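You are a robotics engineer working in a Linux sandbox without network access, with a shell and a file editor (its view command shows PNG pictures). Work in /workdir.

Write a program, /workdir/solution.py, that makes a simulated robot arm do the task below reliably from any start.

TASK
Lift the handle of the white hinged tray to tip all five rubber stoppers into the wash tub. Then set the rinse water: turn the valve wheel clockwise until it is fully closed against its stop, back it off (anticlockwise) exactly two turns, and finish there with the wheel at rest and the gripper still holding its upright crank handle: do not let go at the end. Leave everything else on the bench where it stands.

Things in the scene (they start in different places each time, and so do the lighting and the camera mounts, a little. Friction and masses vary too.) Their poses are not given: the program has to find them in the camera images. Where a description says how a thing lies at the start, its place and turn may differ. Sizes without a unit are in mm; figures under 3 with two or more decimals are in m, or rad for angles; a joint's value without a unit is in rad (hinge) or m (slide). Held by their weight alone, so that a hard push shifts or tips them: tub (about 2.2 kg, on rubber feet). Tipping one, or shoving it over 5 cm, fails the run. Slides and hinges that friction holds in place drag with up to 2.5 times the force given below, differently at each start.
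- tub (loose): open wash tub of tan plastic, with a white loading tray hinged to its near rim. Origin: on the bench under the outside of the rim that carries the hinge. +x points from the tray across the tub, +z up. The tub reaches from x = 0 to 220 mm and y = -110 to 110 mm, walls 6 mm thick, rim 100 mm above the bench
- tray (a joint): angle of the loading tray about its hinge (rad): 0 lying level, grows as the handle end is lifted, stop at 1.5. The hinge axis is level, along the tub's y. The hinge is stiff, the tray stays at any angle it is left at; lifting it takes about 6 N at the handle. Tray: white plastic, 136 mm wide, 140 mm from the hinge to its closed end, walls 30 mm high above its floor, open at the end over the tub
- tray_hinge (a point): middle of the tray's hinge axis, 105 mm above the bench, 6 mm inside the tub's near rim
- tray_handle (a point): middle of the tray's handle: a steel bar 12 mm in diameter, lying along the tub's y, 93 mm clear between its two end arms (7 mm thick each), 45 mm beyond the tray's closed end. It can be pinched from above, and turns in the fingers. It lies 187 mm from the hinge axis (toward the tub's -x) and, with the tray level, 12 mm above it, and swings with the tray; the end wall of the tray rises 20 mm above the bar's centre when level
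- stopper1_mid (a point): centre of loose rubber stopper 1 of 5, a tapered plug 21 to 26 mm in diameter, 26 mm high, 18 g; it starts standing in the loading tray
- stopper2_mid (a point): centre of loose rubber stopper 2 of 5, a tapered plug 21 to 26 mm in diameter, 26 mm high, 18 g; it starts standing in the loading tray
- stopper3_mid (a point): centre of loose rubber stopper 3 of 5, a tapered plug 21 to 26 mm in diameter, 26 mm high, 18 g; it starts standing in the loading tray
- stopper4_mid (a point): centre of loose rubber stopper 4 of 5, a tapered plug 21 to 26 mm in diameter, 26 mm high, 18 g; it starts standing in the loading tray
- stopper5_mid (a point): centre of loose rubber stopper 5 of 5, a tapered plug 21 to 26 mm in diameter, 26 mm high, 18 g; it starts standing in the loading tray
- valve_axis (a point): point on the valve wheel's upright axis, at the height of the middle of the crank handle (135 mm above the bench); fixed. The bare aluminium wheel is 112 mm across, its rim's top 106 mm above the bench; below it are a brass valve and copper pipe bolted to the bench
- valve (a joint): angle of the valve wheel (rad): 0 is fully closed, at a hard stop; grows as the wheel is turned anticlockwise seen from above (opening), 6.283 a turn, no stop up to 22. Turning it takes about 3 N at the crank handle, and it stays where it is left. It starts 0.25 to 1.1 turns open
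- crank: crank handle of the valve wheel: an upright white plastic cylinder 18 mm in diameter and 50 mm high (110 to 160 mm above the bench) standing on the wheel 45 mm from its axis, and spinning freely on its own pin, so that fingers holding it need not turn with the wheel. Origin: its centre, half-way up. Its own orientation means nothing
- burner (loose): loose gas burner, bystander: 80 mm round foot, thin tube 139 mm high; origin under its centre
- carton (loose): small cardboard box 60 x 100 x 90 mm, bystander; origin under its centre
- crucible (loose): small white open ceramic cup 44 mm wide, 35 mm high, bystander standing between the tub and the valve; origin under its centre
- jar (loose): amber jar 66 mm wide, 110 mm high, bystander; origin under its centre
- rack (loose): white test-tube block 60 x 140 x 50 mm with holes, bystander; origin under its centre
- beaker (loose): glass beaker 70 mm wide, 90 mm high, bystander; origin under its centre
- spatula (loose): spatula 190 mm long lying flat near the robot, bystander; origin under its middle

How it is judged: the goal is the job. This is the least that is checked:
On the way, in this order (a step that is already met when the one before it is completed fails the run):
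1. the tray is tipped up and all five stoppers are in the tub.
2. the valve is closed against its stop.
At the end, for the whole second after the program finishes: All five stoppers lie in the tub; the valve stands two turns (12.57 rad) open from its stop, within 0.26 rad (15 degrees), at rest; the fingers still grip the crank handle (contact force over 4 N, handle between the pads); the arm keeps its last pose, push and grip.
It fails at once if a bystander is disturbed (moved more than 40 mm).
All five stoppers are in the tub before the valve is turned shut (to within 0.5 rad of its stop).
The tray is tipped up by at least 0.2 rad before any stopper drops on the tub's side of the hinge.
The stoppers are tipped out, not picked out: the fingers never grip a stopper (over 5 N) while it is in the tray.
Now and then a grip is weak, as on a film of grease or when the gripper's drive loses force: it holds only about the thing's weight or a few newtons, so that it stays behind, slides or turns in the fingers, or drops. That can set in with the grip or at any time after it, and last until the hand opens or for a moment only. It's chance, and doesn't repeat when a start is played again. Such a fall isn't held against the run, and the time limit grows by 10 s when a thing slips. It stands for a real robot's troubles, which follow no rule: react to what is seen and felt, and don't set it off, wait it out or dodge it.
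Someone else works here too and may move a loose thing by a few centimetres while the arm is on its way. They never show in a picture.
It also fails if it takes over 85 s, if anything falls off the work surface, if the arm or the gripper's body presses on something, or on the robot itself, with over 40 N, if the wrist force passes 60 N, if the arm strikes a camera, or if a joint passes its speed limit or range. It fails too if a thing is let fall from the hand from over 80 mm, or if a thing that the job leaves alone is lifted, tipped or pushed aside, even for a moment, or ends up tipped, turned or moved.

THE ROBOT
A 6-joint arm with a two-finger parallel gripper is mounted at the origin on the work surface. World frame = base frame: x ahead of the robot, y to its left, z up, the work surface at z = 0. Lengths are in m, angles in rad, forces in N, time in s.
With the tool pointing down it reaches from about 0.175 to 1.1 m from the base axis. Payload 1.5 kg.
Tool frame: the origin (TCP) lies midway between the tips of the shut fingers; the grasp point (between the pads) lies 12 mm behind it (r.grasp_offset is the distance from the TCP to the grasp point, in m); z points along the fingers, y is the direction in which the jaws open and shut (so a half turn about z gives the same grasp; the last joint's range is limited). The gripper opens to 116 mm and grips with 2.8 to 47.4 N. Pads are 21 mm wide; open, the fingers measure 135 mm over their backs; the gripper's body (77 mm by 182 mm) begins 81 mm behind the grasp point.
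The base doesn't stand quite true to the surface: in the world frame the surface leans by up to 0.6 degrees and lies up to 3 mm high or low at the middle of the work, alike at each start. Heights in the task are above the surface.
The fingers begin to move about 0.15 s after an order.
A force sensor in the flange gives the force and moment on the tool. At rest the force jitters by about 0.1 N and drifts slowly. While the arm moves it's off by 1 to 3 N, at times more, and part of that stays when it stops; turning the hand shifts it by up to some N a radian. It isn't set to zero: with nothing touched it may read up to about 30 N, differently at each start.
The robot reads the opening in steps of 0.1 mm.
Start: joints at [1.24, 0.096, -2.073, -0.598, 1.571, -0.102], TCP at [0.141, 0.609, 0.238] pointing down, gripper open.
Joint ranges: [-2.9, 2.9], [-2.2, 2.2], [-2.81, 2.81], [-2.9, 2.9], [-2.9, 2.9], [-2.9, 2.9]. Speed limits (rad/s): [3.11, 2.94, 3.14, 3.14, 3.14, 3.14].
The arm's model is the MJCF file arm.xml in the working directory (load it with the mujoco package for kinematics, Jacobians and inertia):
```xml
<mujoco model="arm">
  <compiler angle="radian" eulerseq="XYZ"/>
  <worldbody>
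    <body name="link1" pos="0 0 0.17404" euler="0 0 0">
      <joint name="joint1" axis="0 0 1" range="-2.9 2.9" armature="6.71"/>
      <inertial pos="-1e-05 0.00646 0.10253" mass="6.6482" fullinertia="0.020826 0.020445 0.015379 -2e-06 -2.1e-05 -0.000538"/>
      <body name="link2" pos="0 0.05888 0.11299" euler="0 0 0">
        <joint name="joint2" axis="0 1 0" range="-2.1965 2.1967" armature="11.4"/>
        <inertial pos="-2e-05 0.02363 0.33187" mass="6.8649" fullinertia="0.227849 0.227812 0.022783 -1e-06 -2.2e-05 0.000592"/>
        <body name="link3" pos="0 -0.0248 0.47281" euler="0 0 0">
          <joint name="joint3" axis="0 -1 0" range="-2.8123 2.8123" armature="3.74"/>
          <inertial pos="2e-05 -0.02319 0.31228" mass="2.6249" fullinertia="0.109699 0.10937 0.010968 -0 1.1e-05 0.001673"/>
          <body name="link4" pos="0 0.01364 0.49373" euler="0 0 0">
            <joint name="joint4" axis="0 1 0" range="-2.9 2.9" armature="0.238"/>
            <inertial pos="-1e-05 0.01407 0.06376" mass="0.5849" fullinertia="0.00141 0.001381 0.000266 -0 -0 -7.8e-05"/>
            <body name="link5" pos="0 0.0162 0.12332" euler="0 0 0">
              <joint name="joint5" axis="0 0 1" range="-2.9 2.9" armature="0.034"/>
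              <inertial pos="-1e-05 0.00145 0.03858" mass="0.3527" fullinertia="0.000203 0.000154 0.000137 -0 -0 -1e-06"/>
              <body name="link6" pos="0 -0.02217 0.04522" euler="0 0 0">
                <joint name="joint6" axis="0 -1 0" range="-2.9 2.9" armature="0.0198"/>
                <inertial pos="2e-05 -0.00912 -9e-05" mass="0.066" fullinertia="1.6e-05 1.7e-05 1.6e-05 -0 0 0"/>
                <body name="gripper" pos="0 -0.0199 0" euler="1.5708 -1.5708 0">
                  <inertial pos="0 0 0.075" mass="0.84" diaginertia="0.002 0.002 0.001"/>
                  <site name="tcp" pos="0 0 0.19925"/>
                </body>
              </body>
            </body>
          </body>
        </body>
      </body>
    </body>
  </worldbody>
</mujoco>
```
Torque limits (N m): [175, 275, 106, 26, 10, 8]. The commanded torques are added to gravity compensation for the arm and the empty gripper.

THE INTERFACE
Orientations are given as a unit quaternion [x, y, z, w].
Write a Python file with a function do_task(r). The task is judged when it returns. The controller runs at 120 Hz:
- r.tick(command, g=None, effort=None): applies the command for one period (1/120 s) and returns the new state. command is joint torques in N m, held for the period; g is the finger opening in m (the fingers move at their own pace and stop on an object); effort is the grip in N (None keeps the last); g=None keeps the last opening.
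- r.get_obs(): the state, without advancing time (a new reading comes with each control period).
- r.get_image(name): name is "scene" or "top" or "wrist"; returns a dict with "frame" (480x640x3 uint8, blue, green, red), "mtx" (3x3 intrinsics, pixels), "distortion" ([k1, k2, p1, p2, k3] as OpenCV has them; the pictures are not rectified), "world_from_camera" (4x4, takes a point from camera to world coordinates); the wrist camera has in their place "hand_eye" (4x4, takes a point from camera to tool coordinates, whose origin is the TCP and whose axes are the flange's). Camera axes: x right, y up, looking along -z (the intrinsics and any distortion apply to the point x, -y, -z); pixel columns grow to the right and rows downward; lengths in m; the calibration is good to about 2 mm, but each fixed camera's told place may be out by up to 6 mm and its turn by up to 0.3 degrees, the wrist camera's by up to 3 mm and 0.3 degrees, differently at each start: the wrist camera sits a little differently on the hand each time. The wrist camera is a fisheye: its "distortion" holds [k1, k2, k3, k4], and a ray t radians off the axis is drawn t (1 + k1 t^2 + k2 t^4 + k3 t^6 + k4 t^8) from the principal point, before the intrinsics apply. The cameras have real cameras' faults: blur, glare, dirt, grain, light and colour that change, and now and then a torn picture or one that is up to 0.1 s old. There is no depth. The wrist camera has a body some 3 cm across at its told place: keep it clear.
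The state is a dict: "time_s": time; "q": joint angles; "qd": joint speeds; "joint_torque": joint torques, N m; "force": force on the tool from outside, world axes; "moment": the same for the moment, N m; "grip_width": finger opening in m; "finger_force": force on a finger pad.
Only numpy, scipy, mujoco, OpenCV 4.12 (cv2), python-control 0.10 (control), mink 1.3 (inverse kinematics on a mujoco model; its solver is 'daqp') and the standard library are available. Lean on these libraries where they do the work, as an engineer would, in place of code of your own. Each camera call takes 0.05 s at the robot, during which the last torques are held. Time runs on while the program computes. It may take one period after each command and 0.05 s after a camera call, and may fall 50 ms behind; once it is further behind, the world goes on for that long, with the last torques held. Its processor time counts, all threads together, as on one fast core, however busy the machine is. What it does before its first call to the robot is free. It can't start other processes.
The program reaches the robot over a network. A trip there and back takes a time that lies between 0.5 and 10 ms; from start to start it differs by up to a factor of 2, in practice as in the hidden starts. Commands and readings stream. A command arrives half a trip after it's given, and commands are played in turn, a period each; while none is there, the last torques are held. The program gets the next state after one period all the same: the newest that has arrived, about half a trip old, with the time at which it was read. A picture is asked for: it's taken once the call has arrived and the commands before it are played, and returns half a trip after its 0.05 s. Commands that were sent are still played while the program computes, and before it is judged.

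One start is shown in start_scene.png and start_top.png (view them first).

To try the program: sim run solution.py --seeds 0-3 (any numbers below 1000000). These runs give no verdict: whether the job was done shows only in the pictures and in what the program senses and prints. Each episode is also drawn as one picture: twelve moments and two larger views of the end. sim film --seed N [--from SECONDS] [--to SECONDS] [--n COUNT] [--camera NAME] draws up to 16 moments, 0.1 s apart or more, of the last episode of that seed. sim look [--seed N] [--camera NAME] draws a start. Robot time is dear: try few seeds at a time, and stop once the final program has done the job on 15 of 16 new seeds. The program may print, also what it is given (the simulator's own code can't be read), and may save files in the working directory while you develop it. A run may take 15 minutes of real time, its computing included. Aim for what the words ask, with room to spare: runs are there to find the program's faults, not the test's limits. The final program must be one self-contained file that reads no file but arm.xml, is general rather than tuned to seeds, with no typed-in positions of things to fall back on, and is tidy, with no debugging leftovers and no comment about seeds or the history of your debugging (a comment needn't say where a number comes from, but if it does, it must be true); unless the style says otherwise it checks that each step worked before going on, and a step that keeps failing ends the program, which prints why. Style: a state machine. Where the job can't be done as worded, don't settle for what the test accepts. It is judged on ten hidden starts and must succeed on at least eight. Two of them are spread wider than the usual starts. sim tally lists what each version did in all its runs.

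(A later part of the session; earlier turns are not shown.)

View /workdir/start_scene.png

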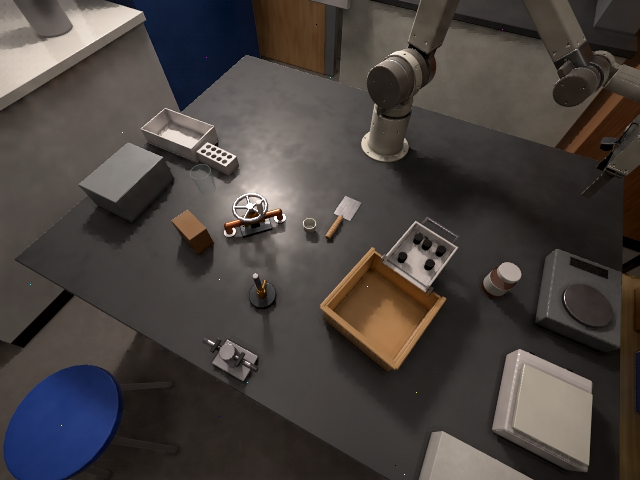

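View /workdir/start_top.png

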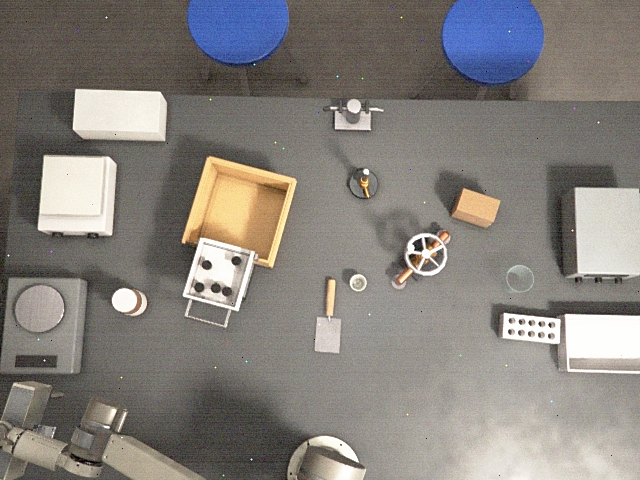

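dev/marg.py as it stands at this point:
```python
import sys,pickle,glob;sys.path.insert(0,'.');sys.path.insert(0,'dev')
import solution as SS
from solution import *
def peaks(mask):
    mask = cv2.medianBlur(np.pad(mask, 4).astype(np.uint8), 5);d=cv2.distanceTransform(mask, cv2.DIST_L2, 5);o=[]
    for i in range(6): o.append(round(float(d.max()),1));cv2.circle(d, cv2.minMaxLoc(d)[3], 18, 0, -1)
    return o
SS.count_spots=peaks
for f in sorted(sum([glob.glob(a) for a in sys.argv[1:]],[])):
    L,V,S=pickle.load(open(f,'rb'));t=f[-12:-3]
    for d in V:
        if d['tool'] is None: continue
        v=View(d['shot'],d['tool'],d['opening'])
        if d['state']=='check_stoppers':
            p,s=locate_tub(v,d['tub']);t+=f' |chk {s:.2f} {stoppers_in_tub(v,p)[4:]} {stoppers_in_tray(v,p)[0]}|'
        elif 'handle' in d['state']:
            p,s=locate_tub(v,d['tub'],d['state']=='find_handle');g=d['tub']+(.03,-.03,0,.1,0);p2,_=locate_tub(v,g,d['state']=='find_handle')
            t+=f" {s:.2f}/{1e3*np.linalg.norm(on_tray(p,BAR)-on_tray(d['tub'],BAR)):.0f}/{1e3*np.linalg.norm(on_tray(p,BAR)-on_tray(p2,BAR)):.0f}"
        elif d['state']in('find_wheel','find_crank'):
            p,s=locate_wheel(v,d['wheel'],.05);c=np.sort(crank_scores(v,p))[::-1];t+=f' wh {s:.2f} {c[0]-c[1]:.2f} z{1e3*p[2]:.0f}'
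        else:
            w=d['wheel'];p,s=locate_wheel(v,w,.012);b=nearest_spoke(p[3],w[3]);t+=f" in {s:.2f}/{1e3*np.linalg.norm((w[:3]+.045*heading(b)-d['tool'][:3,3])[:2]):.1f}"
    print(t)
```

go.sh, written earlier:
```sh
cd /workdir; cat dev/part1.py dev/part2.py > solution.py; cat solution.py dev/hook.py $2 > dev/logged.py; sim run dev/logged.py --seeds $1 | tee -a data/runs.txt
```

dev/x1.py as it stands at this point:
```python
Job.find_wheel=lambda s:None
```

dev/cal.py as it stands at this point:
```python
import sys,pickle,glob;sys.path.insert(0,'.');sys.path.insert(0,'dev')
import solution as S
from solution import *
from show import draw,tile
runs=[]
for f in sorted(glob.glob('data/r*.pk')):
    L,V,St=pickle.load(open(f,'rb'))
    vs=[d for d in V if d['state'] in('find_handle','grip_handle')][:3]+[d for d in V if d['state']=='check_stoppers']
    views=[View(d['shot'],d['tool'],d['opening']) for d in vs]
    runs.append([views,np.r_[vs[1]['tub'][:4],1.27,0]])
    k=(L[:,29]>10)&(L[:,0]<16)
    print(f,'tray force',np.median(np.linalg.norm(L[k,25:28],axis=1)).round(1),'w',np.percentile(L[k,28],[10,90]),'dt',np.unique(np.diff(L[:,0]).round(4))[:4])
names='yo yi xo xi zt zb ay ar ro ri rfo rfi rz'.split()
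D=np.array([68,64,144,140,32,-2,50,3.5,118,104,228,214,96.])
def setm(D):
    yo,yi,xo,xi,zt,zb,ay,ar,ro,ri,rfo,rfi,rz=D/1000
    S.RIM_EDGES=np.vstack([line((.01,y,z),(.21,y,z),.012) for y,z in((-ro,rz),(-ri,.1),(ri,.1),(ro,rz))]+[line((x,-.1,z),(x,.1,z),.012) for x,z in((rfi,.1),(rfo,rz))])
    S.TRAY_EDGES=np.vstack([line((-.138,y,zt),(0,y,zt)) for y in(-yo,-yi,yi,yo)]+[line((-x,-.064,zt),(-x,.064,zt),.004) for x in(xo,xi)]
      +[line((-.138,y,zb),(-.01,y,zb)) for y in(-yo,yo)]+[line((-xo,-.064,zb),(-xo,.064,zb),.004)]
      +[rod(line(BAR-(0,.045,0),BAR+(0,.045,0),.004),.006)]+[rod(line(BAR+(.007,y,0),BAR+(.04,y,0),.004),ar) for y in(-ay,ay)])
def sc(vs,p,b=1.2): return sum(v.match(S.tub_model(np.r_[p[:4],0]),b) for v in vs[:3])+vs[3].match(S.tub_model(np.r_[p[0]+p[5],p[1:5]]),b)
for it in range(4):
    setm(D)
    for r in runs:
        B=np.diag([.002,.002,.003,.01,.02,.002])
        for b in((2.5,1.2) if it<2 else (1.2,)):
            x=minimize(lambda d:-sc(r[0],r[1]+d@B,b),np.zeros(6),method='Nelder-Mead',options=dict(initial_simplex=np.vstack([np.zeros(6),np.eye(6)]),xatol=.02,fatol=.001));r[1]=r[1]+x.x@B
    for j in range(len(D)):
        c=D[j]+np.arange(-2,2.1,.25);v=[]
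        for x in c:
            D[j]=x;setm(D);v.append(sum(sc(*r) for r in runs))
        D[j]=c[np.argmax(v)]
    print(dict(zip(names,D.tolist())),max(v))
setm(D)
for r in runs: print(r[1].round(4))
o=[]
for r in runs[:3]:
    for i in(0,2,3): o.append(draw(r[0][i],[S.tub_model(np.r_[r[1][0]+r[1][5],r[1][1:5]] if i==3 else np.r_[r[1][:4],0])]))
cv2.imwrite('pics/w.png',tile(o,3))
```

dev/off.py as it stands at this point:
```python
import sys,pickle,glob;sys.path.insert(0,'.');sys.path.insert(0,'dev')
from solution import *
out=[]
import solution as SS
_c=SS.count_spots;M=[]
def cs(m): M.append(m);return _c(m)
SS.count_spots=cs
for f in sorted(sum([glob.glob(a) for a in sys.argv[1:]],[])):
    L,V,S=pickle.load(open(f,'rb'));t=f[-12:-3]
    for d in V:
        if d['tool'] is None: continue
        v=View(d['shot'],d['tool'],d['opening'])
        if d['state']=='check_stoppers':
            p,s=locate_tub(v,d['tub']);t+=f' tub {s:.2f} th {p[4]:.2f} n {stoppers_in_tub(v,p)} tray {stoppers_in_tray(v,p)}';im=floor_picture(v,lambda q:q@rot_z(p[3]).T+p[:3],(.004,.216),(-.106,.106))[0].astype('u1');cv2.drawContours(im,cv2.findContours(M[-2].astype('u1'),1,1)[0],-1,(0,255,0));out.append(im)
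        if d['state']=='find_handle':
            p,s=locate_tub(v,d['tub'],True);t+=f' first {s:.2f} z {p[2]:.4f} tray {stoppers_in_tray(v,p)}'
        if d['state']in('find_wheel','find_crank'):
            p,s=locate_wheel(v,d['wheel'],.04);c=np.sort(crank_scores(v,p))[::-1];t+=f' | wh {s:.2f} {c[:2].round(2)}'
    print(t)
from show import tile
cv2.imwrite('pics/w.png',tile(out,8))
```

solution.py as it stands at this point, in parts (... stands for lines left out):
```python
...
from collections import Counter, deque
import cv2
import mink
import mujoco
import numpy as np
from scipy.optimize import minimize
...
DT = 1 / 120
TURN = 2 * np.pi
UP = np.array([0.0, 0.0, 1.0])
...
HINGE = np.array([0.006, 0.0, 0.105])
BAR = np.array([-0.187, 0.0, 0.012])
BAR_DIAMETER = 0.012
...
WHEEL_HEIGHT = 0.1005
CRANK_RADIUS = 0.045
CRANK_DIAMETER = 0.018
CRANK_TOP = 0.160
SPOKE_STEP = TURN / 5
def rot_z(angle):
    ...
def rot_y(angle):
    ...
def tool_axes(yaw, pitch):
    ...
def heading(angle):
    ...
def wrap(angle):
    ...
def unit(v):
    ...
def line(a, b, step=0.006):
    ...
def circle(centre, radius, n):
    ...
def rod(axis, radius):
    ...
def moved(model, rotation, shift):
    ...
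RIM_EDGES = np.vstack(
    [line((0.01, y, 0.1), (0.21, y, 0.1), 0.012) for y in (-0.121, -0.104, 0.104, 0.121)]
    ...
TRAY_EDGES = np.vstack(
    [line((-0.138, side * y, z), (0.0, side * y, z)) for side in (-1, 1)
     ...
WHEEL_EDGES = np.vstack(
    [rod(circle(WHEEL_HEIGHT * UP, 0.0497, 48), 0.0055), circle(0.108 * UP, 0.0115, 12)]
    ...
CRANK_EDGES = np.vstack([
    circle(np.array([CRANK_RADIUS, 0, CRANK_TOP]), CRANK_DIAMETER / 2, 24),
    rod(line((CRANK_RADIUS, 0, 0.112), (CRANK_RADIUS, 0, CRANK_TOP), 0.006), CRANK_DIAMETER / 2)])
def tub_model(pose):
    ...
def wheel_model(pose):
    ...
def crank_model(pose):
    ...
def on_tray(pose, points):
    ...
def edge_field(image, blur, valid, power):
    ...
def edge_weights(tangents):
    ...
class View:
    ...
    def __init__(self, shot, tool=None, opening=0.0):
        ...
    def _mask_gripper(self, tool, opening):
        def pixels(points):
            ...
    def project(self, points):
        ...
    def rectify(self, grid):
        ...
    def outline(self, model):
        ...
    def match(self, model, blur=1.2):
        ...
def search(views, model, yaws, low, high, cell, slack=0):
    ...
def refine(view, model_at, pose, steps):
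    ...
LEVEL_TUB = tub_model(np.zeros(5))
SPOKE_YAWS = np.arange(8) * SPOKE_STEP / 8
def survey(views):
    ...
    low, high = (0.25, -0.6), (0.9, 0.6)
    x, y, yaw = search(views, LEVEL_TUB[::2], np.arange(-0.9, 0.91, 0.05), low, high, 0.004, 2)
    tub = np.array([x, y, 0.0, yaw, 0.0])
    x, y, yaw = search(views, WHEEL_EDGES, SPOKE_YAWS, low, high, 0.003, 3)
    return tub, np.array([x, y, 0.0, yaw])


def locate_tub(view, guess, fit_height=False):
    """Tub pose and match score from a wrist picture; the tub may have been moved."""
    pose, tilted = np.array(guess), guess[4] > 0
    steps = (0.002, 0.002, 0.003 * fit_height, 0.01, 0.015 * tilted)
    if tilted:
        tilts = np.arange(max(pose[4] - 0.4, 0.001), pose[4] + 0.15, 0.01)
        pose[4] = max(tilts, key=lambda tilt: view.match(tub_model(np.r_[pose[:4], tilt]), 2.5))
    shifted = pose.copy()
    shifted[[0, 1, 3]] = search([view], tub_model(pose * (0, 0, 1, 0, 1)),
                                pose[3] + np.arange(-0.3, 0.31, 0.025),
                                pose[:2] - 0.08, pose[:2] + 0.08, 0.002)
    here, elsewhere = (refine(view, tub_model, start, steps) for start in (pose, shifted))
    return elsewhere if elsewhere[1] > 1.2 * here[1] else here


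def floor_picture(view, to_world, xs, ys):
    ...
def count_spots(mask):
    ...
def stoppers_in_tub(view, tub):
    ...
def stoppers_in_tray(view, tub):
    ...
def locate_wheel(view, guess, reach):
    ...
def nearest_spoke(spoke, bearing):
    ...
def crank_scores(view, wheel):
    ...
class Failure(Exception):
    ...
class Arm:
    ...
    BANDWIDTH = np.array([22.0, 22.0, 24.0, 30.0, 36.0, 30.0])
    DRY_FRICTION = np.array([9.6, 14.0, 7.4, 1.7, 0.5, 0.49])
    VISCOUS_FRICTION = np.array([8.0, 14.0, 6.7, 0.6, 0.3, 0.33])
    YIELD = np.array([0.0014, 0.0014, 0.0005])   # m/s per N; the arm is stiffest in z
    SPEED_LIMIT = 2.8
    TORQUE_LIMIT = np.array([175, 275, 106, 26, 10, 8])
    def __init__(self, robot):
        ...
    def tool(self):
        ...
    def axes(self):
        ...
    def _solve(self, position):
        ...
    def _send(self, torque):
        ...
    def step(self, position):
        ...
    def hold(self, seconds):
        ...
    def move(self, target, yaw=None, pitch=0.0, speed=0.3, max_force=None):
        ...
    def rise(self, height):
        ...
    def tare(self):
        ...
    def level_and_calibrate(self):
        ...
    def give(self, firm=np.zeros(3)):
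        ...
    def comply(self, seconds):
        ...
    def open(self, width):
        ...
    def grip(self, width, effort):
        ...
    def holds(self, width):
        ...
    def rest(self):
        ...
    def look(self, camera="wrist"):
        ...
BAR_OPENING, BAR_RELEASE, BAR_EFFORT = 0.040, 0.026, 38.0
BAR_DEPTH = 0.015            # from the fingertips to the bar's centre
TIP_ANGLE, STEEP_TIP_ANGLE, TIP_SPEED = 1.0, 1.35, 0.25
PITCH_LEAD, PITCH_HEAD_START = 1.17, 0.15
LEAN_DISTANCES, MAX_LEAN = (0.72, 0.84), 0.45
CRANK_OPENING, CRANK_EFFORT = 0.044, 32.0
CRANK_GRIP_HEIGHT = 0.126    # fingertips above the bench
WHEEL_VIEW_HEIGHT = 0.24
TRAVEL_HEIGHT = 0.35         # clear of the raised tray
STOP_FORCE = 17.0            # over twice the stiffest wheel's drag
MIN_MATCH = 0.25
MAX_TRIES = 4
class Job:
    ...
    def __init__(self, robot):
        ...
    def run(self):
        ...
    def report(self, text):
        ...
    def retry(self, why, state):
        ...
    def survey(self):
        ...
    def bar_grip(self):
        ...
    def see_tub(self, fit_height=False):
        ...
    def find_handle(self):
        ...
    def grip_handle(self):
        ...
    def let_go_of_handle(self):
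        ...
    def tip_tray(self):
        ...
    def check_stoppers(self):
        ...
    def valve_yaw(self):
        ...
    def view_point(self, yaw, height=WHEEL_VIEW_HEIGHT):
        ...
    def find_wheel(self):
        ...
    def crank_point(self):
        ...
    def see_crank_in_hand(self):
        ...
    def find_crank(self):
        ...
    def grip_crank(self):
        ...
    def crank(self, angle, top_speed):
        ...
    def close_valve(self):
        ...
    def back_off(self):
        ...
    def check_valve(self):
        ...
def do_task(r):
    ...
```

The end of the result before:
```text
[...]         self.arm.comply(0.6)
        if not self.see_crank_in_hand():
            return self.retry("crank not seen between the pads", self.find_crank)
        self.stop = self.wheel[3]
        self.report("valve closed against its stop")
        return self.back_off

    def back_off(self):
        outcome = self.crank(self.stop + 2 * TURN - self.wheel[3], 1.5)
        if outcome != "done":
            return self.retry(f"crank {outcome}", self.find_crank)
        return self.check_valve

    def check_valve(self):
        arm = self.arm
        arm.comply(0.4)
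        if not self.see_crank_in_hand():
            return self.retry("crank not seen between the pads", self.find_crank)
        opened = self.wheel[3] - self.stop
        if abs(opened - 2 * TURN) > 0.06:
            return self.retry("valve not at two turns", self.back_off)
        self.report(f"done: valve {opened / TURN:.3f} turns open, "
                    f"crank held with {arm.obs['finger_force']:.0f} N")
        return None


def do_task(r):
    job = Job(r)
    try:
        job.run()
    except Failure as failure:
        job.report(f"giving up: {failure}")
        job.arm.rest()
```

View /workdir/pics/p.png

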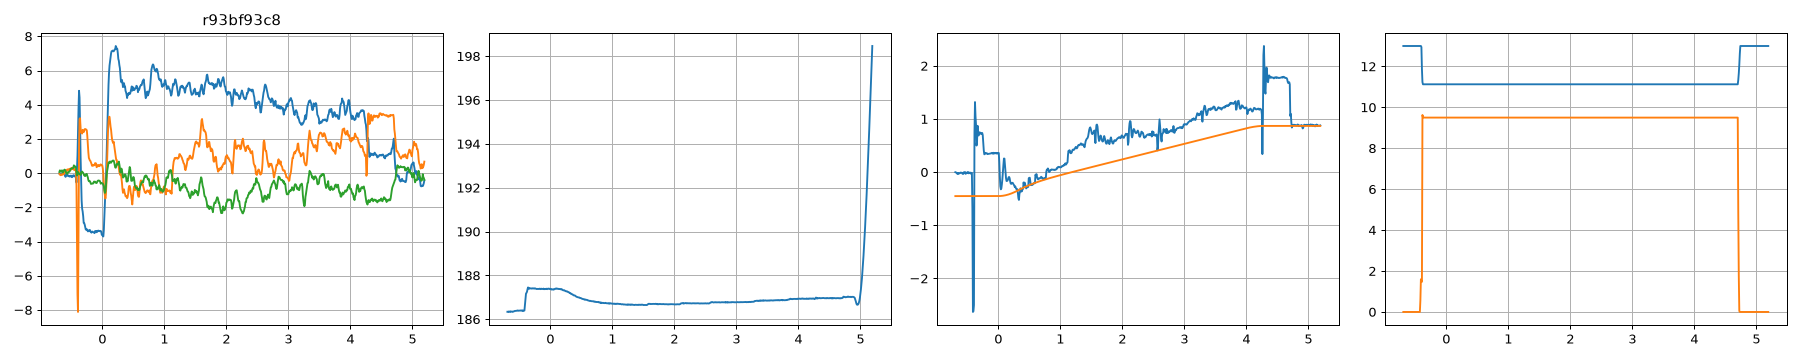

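```bash
cd /workdir; python - <<'E'
s=open('dev/part2.py').read()
s=s.replace('''def locate_tub(view, guess, fit_height=False):
    """Tub pose and match score from a wrist picture; the tub may have been moved."""''','''def locate_tub(view, guess, first_look=False):
    """Tub pose and match score from a wrist picture.

    The first look also fits the height. Later ones take the tub to have been
    moved only if it matches clearly better elsewhere.
    """''')
s=s.replace("elsewhere[1] > 1.2 * here[1]","elsewhere[1] > (1.0 if first_look else 1.2) * here[1]").replace("fit_height","first_look")
open('dev/part2.py','w').write(s)
E
cat dev/part1.py dev/part2.py > solution.py; sim run solution.py --seeds 1000-1007 | tee data/final1.txt
```

```text
seed 1000: ran (43.68 s, 1.53 s of it while the program computed)
  peaks (forces smoothed over 0.04 s; joint_speed as a share of its limit): {'wrist_N': 19.7, 'joint_speed': 0.67}
  printed:
     17.8 s  five stoppers in the tub; tray at 1.01 rad, tub 1 mm from where it stood
     32.5 s  valve closed against its stop
     42.4 s  done: valve 2.009 turns open, crank held with 32 N
seed 1001: ran (46.0 s, 1.43 s of it while the program computed)
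  peaks (forces smoothed over 0.04 s; joint_speed as a share of its limit): {'wrist_N': 20.03, 'joint_speed': 0.67}
  printed:
     18.2 s  five stoppers in the tub; tray at 1.00 rad, tub 2 mm from where it stood
     34.9 s  valve closed against its stop
     44.7 s  done: valve 1.998 turns open, crank held with 32 N
seed 1002: ran (43.47 s, 1.32 s of it while the program computed)
  peaks (forces smoothed over 0.04 s; joint_speed as a share of its limit): {'wrist_N': 20.87, 'joint_speed': 0.67}
  printed:
     17.4 s  five stoppers in the tub; tray at 1.01 rad, tub 1 mm from where it stood
     32.4 s  valve closed against its stop
     42.2 s  done: valve 2.002 turns open, crank held with 32 N
seed 1003: ran (47.16 s, 1.45 s of it while the program computed)
  peaks (forces smoothed over 0.04 s; joint_speed as a share of its limit): {'wrist_N': 20.78, 'joint_speed': 0.67}
  printed:
     18.0 s  five stoppers in the tub; tray at 1.01 rad, tub 1 mm from where it stood
     36.0 s  valve closed against its stop
     45.9 s  done: valve 1.998 turns open, crank held with 32 N
seed 1004: ran (43.68 s, 1.38 s of it while the program computed)
  peaks (forces smoothed over 0.04 s; joint_speed as a share of its limit): {'wrist_N': 20.08, 'joint_speed': 0.67}
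  printed:
     18.0 s  five stoppers in the tub; tray at 1.02 rad, tub 2 mm from where it stood
     32.6 s  valve closed against its stop
     42.4 s  done: valve 2.008 turns open, crank held with 32 N
seed 1005: ran (46.4 s, 1.67 s of it while the program computed)
  peaks (forces smoothed over 0.04 s; joint_speed as a share of its limit): {'wrist_N': 20.44, 'joint_speed': 0.67}
  printed:
     19.3 s  five stoppers in the tub; tray at 1.02 rad, tub 0 mm from where it stood
     34.2 s  valve closed against its stop
     44.0 s  valve not at two turns; trying again
     45.1 s  done: valve 1.998 turns open, crank held with 32 N
seed 1006: ran (42.61 s, 1.39 s of it while the program computed)
  peaks (forces smoothed over 0.04 s; joint_speed as a share of its limit): {'wrist_N': 19.73, 'joint_speed': 0.67}
  printed:
     18.0 s  five stoppers in the tub; tray at 1.01 rad, tub 2 mm from where it stood
     31.5 s  valve closed against its stop
     41.3 s  done: valve 1.994 turns open, crank held with 32 N
seed 1007: ran (44.71 s, 1.32 s of it while the program computed)
  peaks (forces smoothed over 0.04 s; joint_speed as a share of its limit): {'wrist_N': 19.77, 'joint_speed': 0.67}
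  printed:
     17.8 s  five stoppers in the tub; tray at 1.01 rad, tub 2 mm from where it stood
     33.6 s  valve closed against its stop
     43.4 s  done: valve 2.000 turns open, crank held with 32 N
seed 1000 drawn, picture: /workdir/pics/film_58_1000.png
seed 1001 drawn, picture: /workdir/pics/film_58_1001.png
seed 1002 drawn, picture: /workdir/pics/film_58_1002.png
seed 1003 drawn, picture: /workdir/pics/film_58_1003.png
seed 1004 drawn, picture: /workdir/pics/film_58_1004.png
seed 1005 drawn, picture: /workdir/pics/film_58_1005.png
seed 1006 drawn, picture: /workdir/pics/film_58_1006.png
seed 1007 drawn, picture: /workdir/pics/film_58_1007.png
8 run
```

```bash
cd /workdir; sim run solution.py --seeds 1008-1015 | tee data/final2.txt | grep -v drawn; sim tally | tail -4; python - <<'E'
import cv2,glob,numpy as np
F=sorted(glob.glob('pics/film_*_10[01][0-9].png'),key=lambda f:f[-8:])
for k in range(2):
    o=[]
    for f in F[8*k:8*k+8]:
        im=cv2.imread(f);o.append(np.hstack([cv2.resize(im[0:225,0:300],(400,300)),cv2.resize(im[675:,:600],(400,300)),cv2.resize(im[720:1020,700:1100],(400,300))]))
    cv2.imwrite(f'pics/e{k}.png',np.vstack([np.hstack(o[i:i+2]) for i in range(0,8,2)]))
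E
```

View /workdir/pics/e0.png

View /workdir/pics/e1.png

```text
seed 1008: ran (42.85 s, 1.33 s of it while the program computed)
  peaks (forces smoothed over 0.04 s; joint_speed as a share of its limit): {'wrist_N': 20.59, 'joint_speed': 0.67}
  printed:
     17.4 s  five stoppers in the tub; tray at 1.01 rad, tub 3 mm from where it stood
     31.7 s  valve closed against its stop
     41.5 s  done: valve 2.002 turns open, crank held with 32 N
seed 1009: ran (41.77 s, 1.44 s of it while the program computed)
  peaks (forces smoothed over 0.04 s; joint_speed as a share of its limit): {'wrist_N': 20.31, 'joint_speed': 0.68}
  printed:
     18.3 s  five stoppers in the tub; tray at 1.00 rad, tub 2 mm from where it stood
     30.6 s  valve closed against its stop
     40.5 s  done: valve 2.005 turns open, crank held with 32 N
seed 1010: ran (44.85 s, 1.43 s of it while the program computed)
  peaks (forces smoothed over 0.04 s; joint_speed as a share of its limit): {'wrist_N': 21.27, 'joint_speed': 0.67}
  printed:
     17.6 s  five stoppers in the tub; tray at 1.00 rad, tub 0 mm from where it stood
     32.6 s  valve closed against its stop
     42.4 s  valve not at two turns; trying again
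     43.5 s  done: valve 2.000 turns open, crank held with 32 N
seed 1011: ran (49.56 s, 1.76 s of it while the program computed)
  peaks (forces smoothed over 0.04 s; joint_speed as a share of its limit): {'wrist_N': 25.37, 'joint_speed': 0.67}
  printed:
     20.5 s  five stoppers in the tub; tray at 1.00 rad, tub 1 mm from where it stood
     38.5 s  valve closed against its stop
     48.3 s  done: valve 1.999 turns open, crank held with 32 N
seed 1012: ran (47.18 s, 1.41 s of it while the program computed)
  peaks (forces smoothed over 0.04 s; joint_speed as a share of its limit): {'wrist_N': 19.87, 'joint_speed': 0.67}
  printed:
     18.0 s  five stoppers in the tub; tray at 1.01 rad, tub 3 mm from where it stood
     36.1 s  valve closed against its stop
     45.9 s  done: valve 2.009 turns open, crank held with 32 N
seed 1013: ran (58.36 s, 2.85 s of it while the program computed)
  peaks (forces smoothed over 0.04 s; joint_speed as a share of its limit): {'wrist_N': 20.71, 'joint_speed': 0.67}
  printed:
     20.2 s  five stoppers not seen in the tub; trying again
     31.0 s  five stoppers in the tub; tray at 1.34 rad, tub 0 mm from where it stood
     47.3 s  valve closed against its stop
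     57.1 s  done: valve 2.003 turns open, crank held with 32 N
seed 1014: ran (42.71 s, 1.37 s of it while the program computed)
  peaks (forces smoothed over 0.04 s; joint_speed as a share of its limit): {'wrist_N': 20.13, 'joint_speed': 0.67}
  printed:
     18.2 s  five stoppers in the tub; tray at 1.00 rad, tub 1 mm from where it stood
     31.6 s  valve closed against its stop
     41.4 s  done: valve 2.009 turns open, crank held with 32 N
seed 1015: ran (46.17 s, 1.51 s of it while the program computed)
  peaks (forces smoothed over 0.04 s; joint_speed as a share of its limit): {'wrist_N': 22.04, 'joint_speed': 0.67}
  printed:
     18.3 s  five stoppers in the tub; tray at 1.01 rad, tub 1 mm from where it stood
     33.9 s  valve closed against its stop
     43.7 s  valve not at two turns; trying again
     44.9 s  done: valve 1.999 turns open, crank held with 32 N
8 run
version 10, dev/logged.py: 1 runs, on seeds 17; peak wrist force 21 N, highest fall 90 mm, largest shift of a thing to be left alone 0 mm
version 11, dev/logged.py: 1 runs, on seeds 18; peak wrist force 23 N, highest fall 102 mm, largest shift of a thing to be left alone 0 mm
version 12, dev/logged.py: 1 runs, on seeds 1; peak wrist force 9 N, highest fall 135 mm, largest shift of a thing to be left alone 0 mm
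version 13, solution.py as it stands: 16 runs, on seeds 1000-1015; peak wrist force 25 N, highest fall 134 mm, largest shift of a thing to be left alone 0 mm
```

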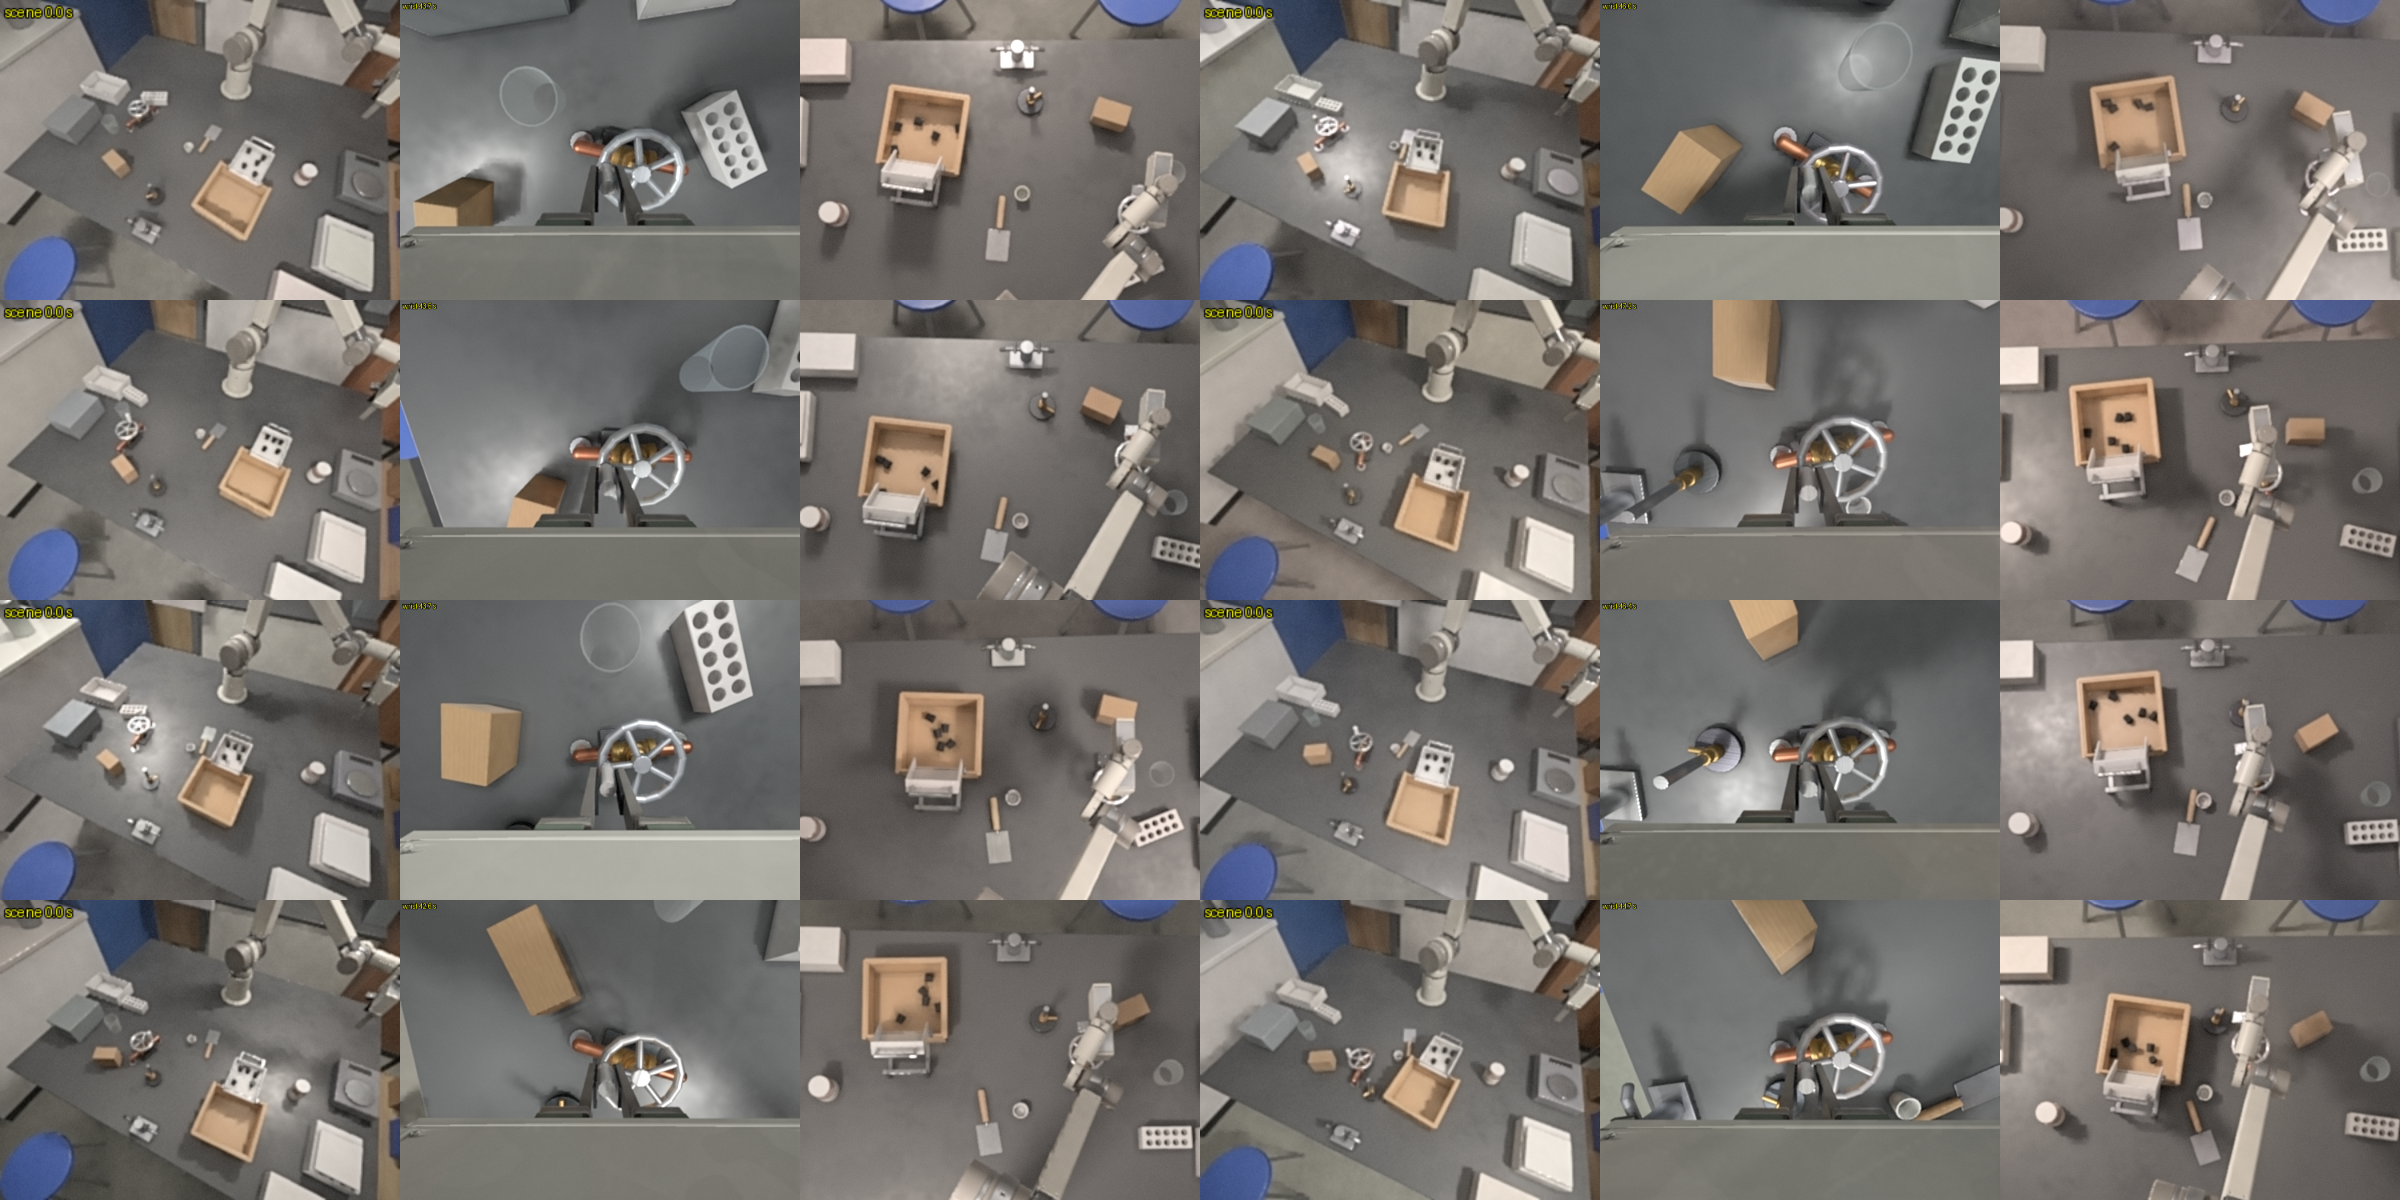

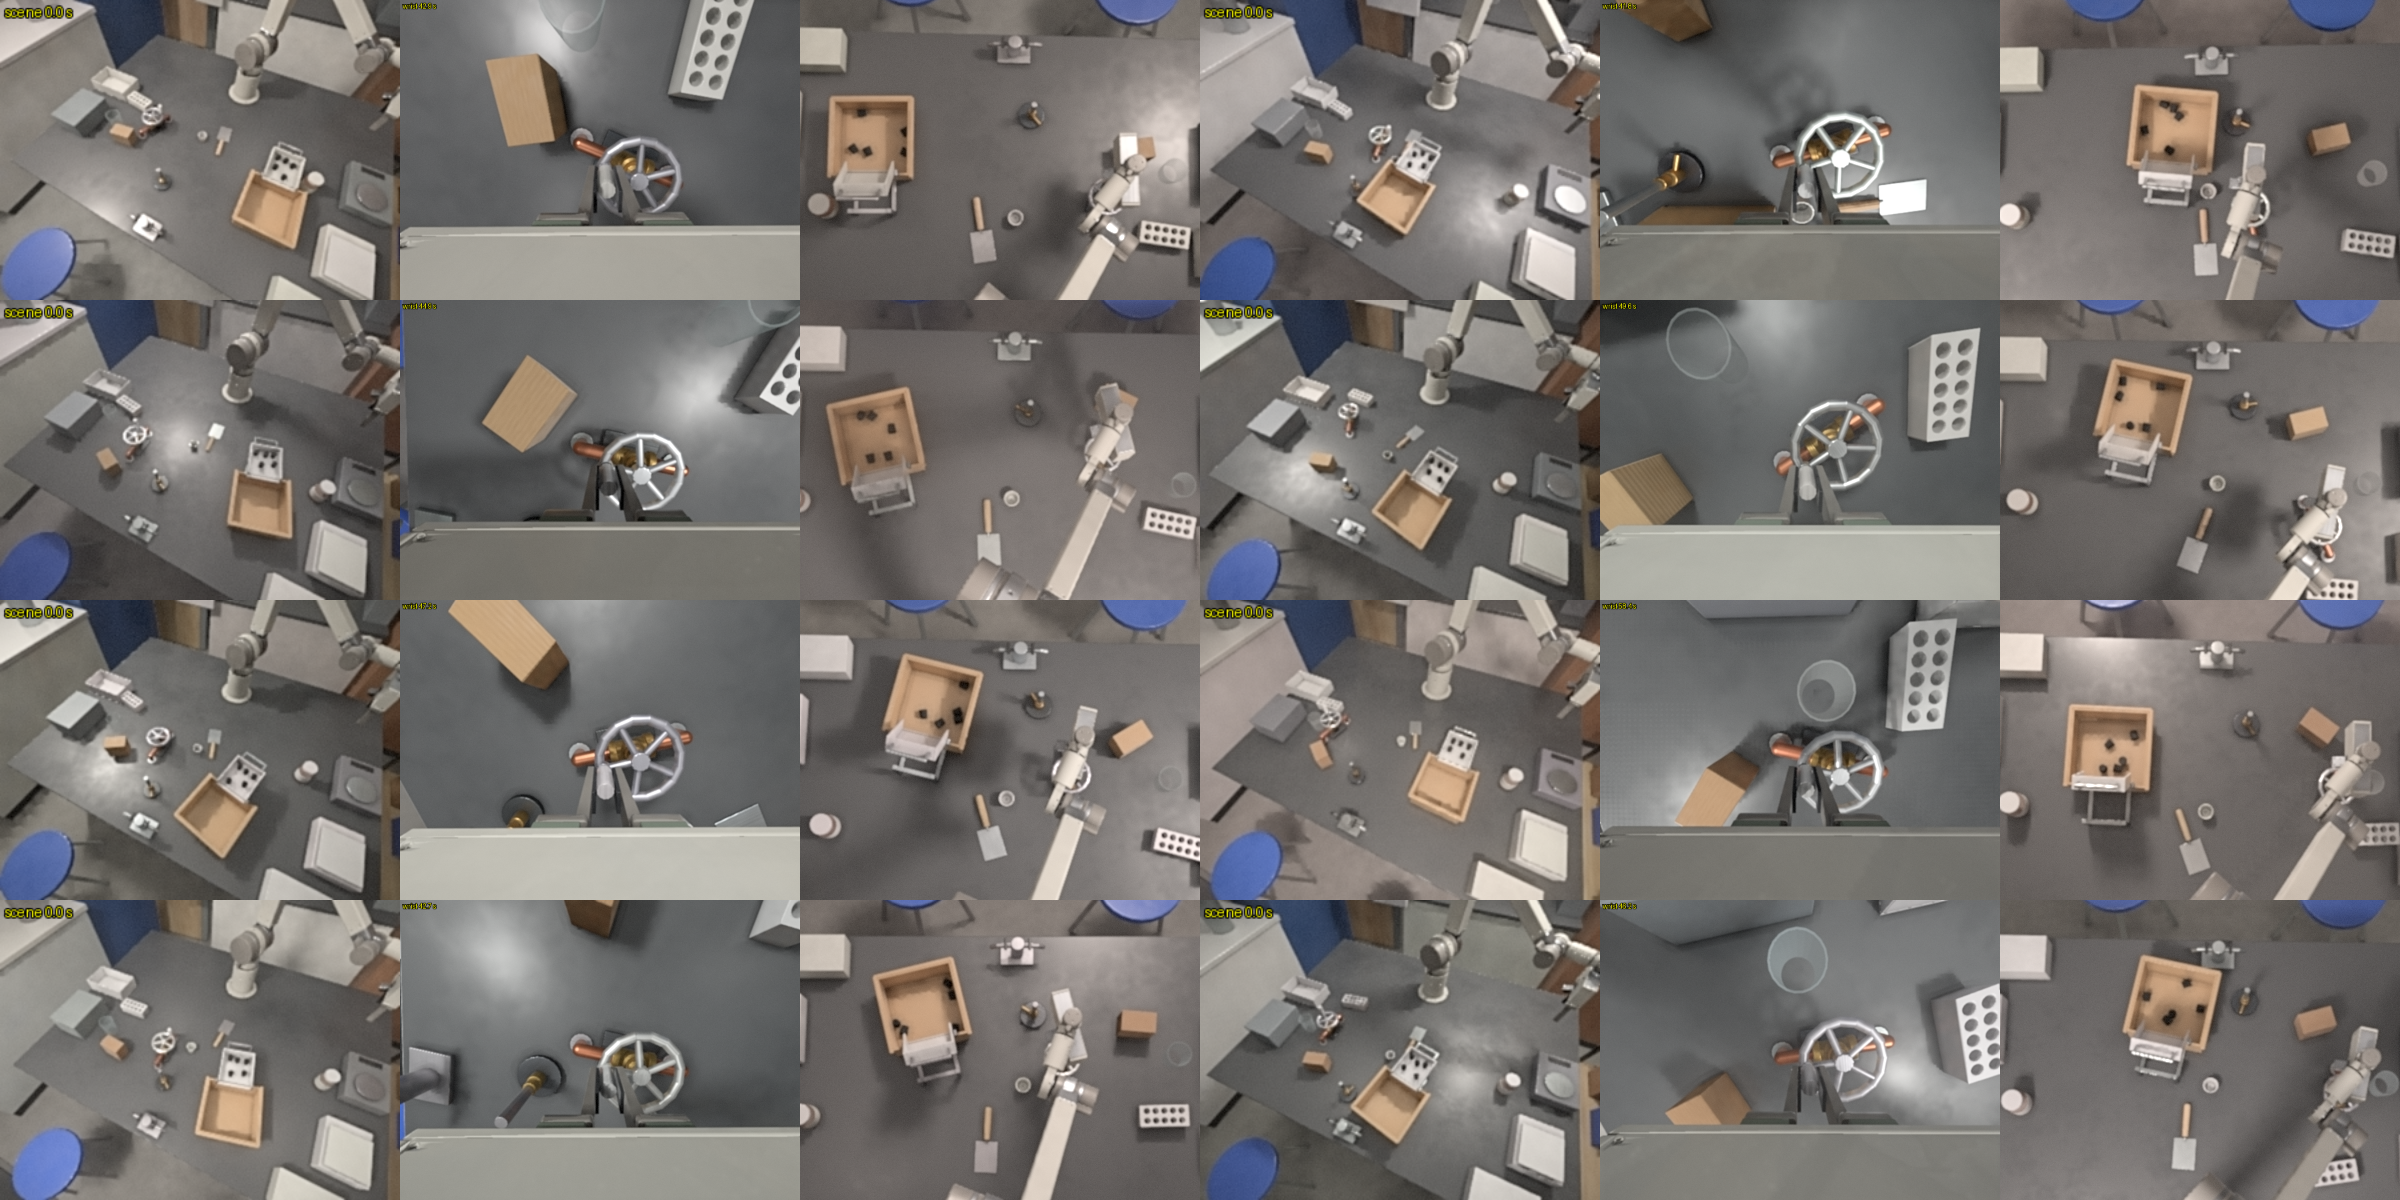

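```bash
cd /workdir; mv data/r*.pk data/b/; cp solution.py data/v13.py; printf "Job.find_wheel=lambda s:None\n_r=Job.retry\nJob.retry=lambda s,w,st:None if 'five' in w else _r(s,w,st)\n" > dev/x4.py; sh dev/go.sh 1011,1013 dev/x4.py | grep -v drawn; sed -i 's/out.append(im)/out.append(cv2.resize(im,(400,400)));out.append(v.image[0:400,60:460].astype("u1"))/; s/tile(out,8)/tile(out,4)/' dev/off.py; python dev/off.py 'data/r*.pk'; python dev/marg.py 'data/r*.pk'
```

View /workdir/pics/w.png

```text
seed 1011: ran (19.56 s, 1.18 s of it while the program computed)
  peaks (forces smoothed over 0.04 s; joint_speed as a share of its limit): {'wrist_N': 11.1, 'joint_speed': 0.48}
  printed:
     18.0 s  five stoppers in the tub; tray at 1.00 rad, tub 0 mm from where it stood
    LOG r4c502df3 [(0.0, 'survey'), (0.7, 'find_handle'), (5.4, 'grip_handle'), (9.4, 'tip_tray'), (14.9, 'check_stoppers'), (18.0, '<lambda>')]
seed 1013: ran (19.11 s, 1.15 s of it while the program computed)
  peaks (forces smoothed over 0.04 s; joint_speed as a share of its limit): {'wrist_N': 7.39, 'joint_speed': 0.58}
  printed:
     17.5 s  five stoppers in the tub; tray at 1.00 rad, tub 1 mm from where it stood
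    LOG rda9f163b [(0.0, 'survey'), (0.7, 'find_handle'), (5.0, 'grip_handle'), (9.0, 'tip_tray'), (14.4, 'check_stoppers'), (17.5, '<lambda>')]
2 run
r4c502df3 first 1.64 z 0.0041 tray 4 tub 1.44 th 1.00 n 5 tray 0
rda9f163b first 1.25 z 0.0072 tray 4 tub 1.36 th 1.00 n 5 tray 0
r4c502df3 1.64/8/0 1.03/0/0 0.67/0/0 |chk 1.44 [9.2, 2.8] 2.0|
rda9f163b 1.25/9/0 0.75/1/0 0.49/0/0 |chk 1.36 [9.8, 1.0] 0.0|
```

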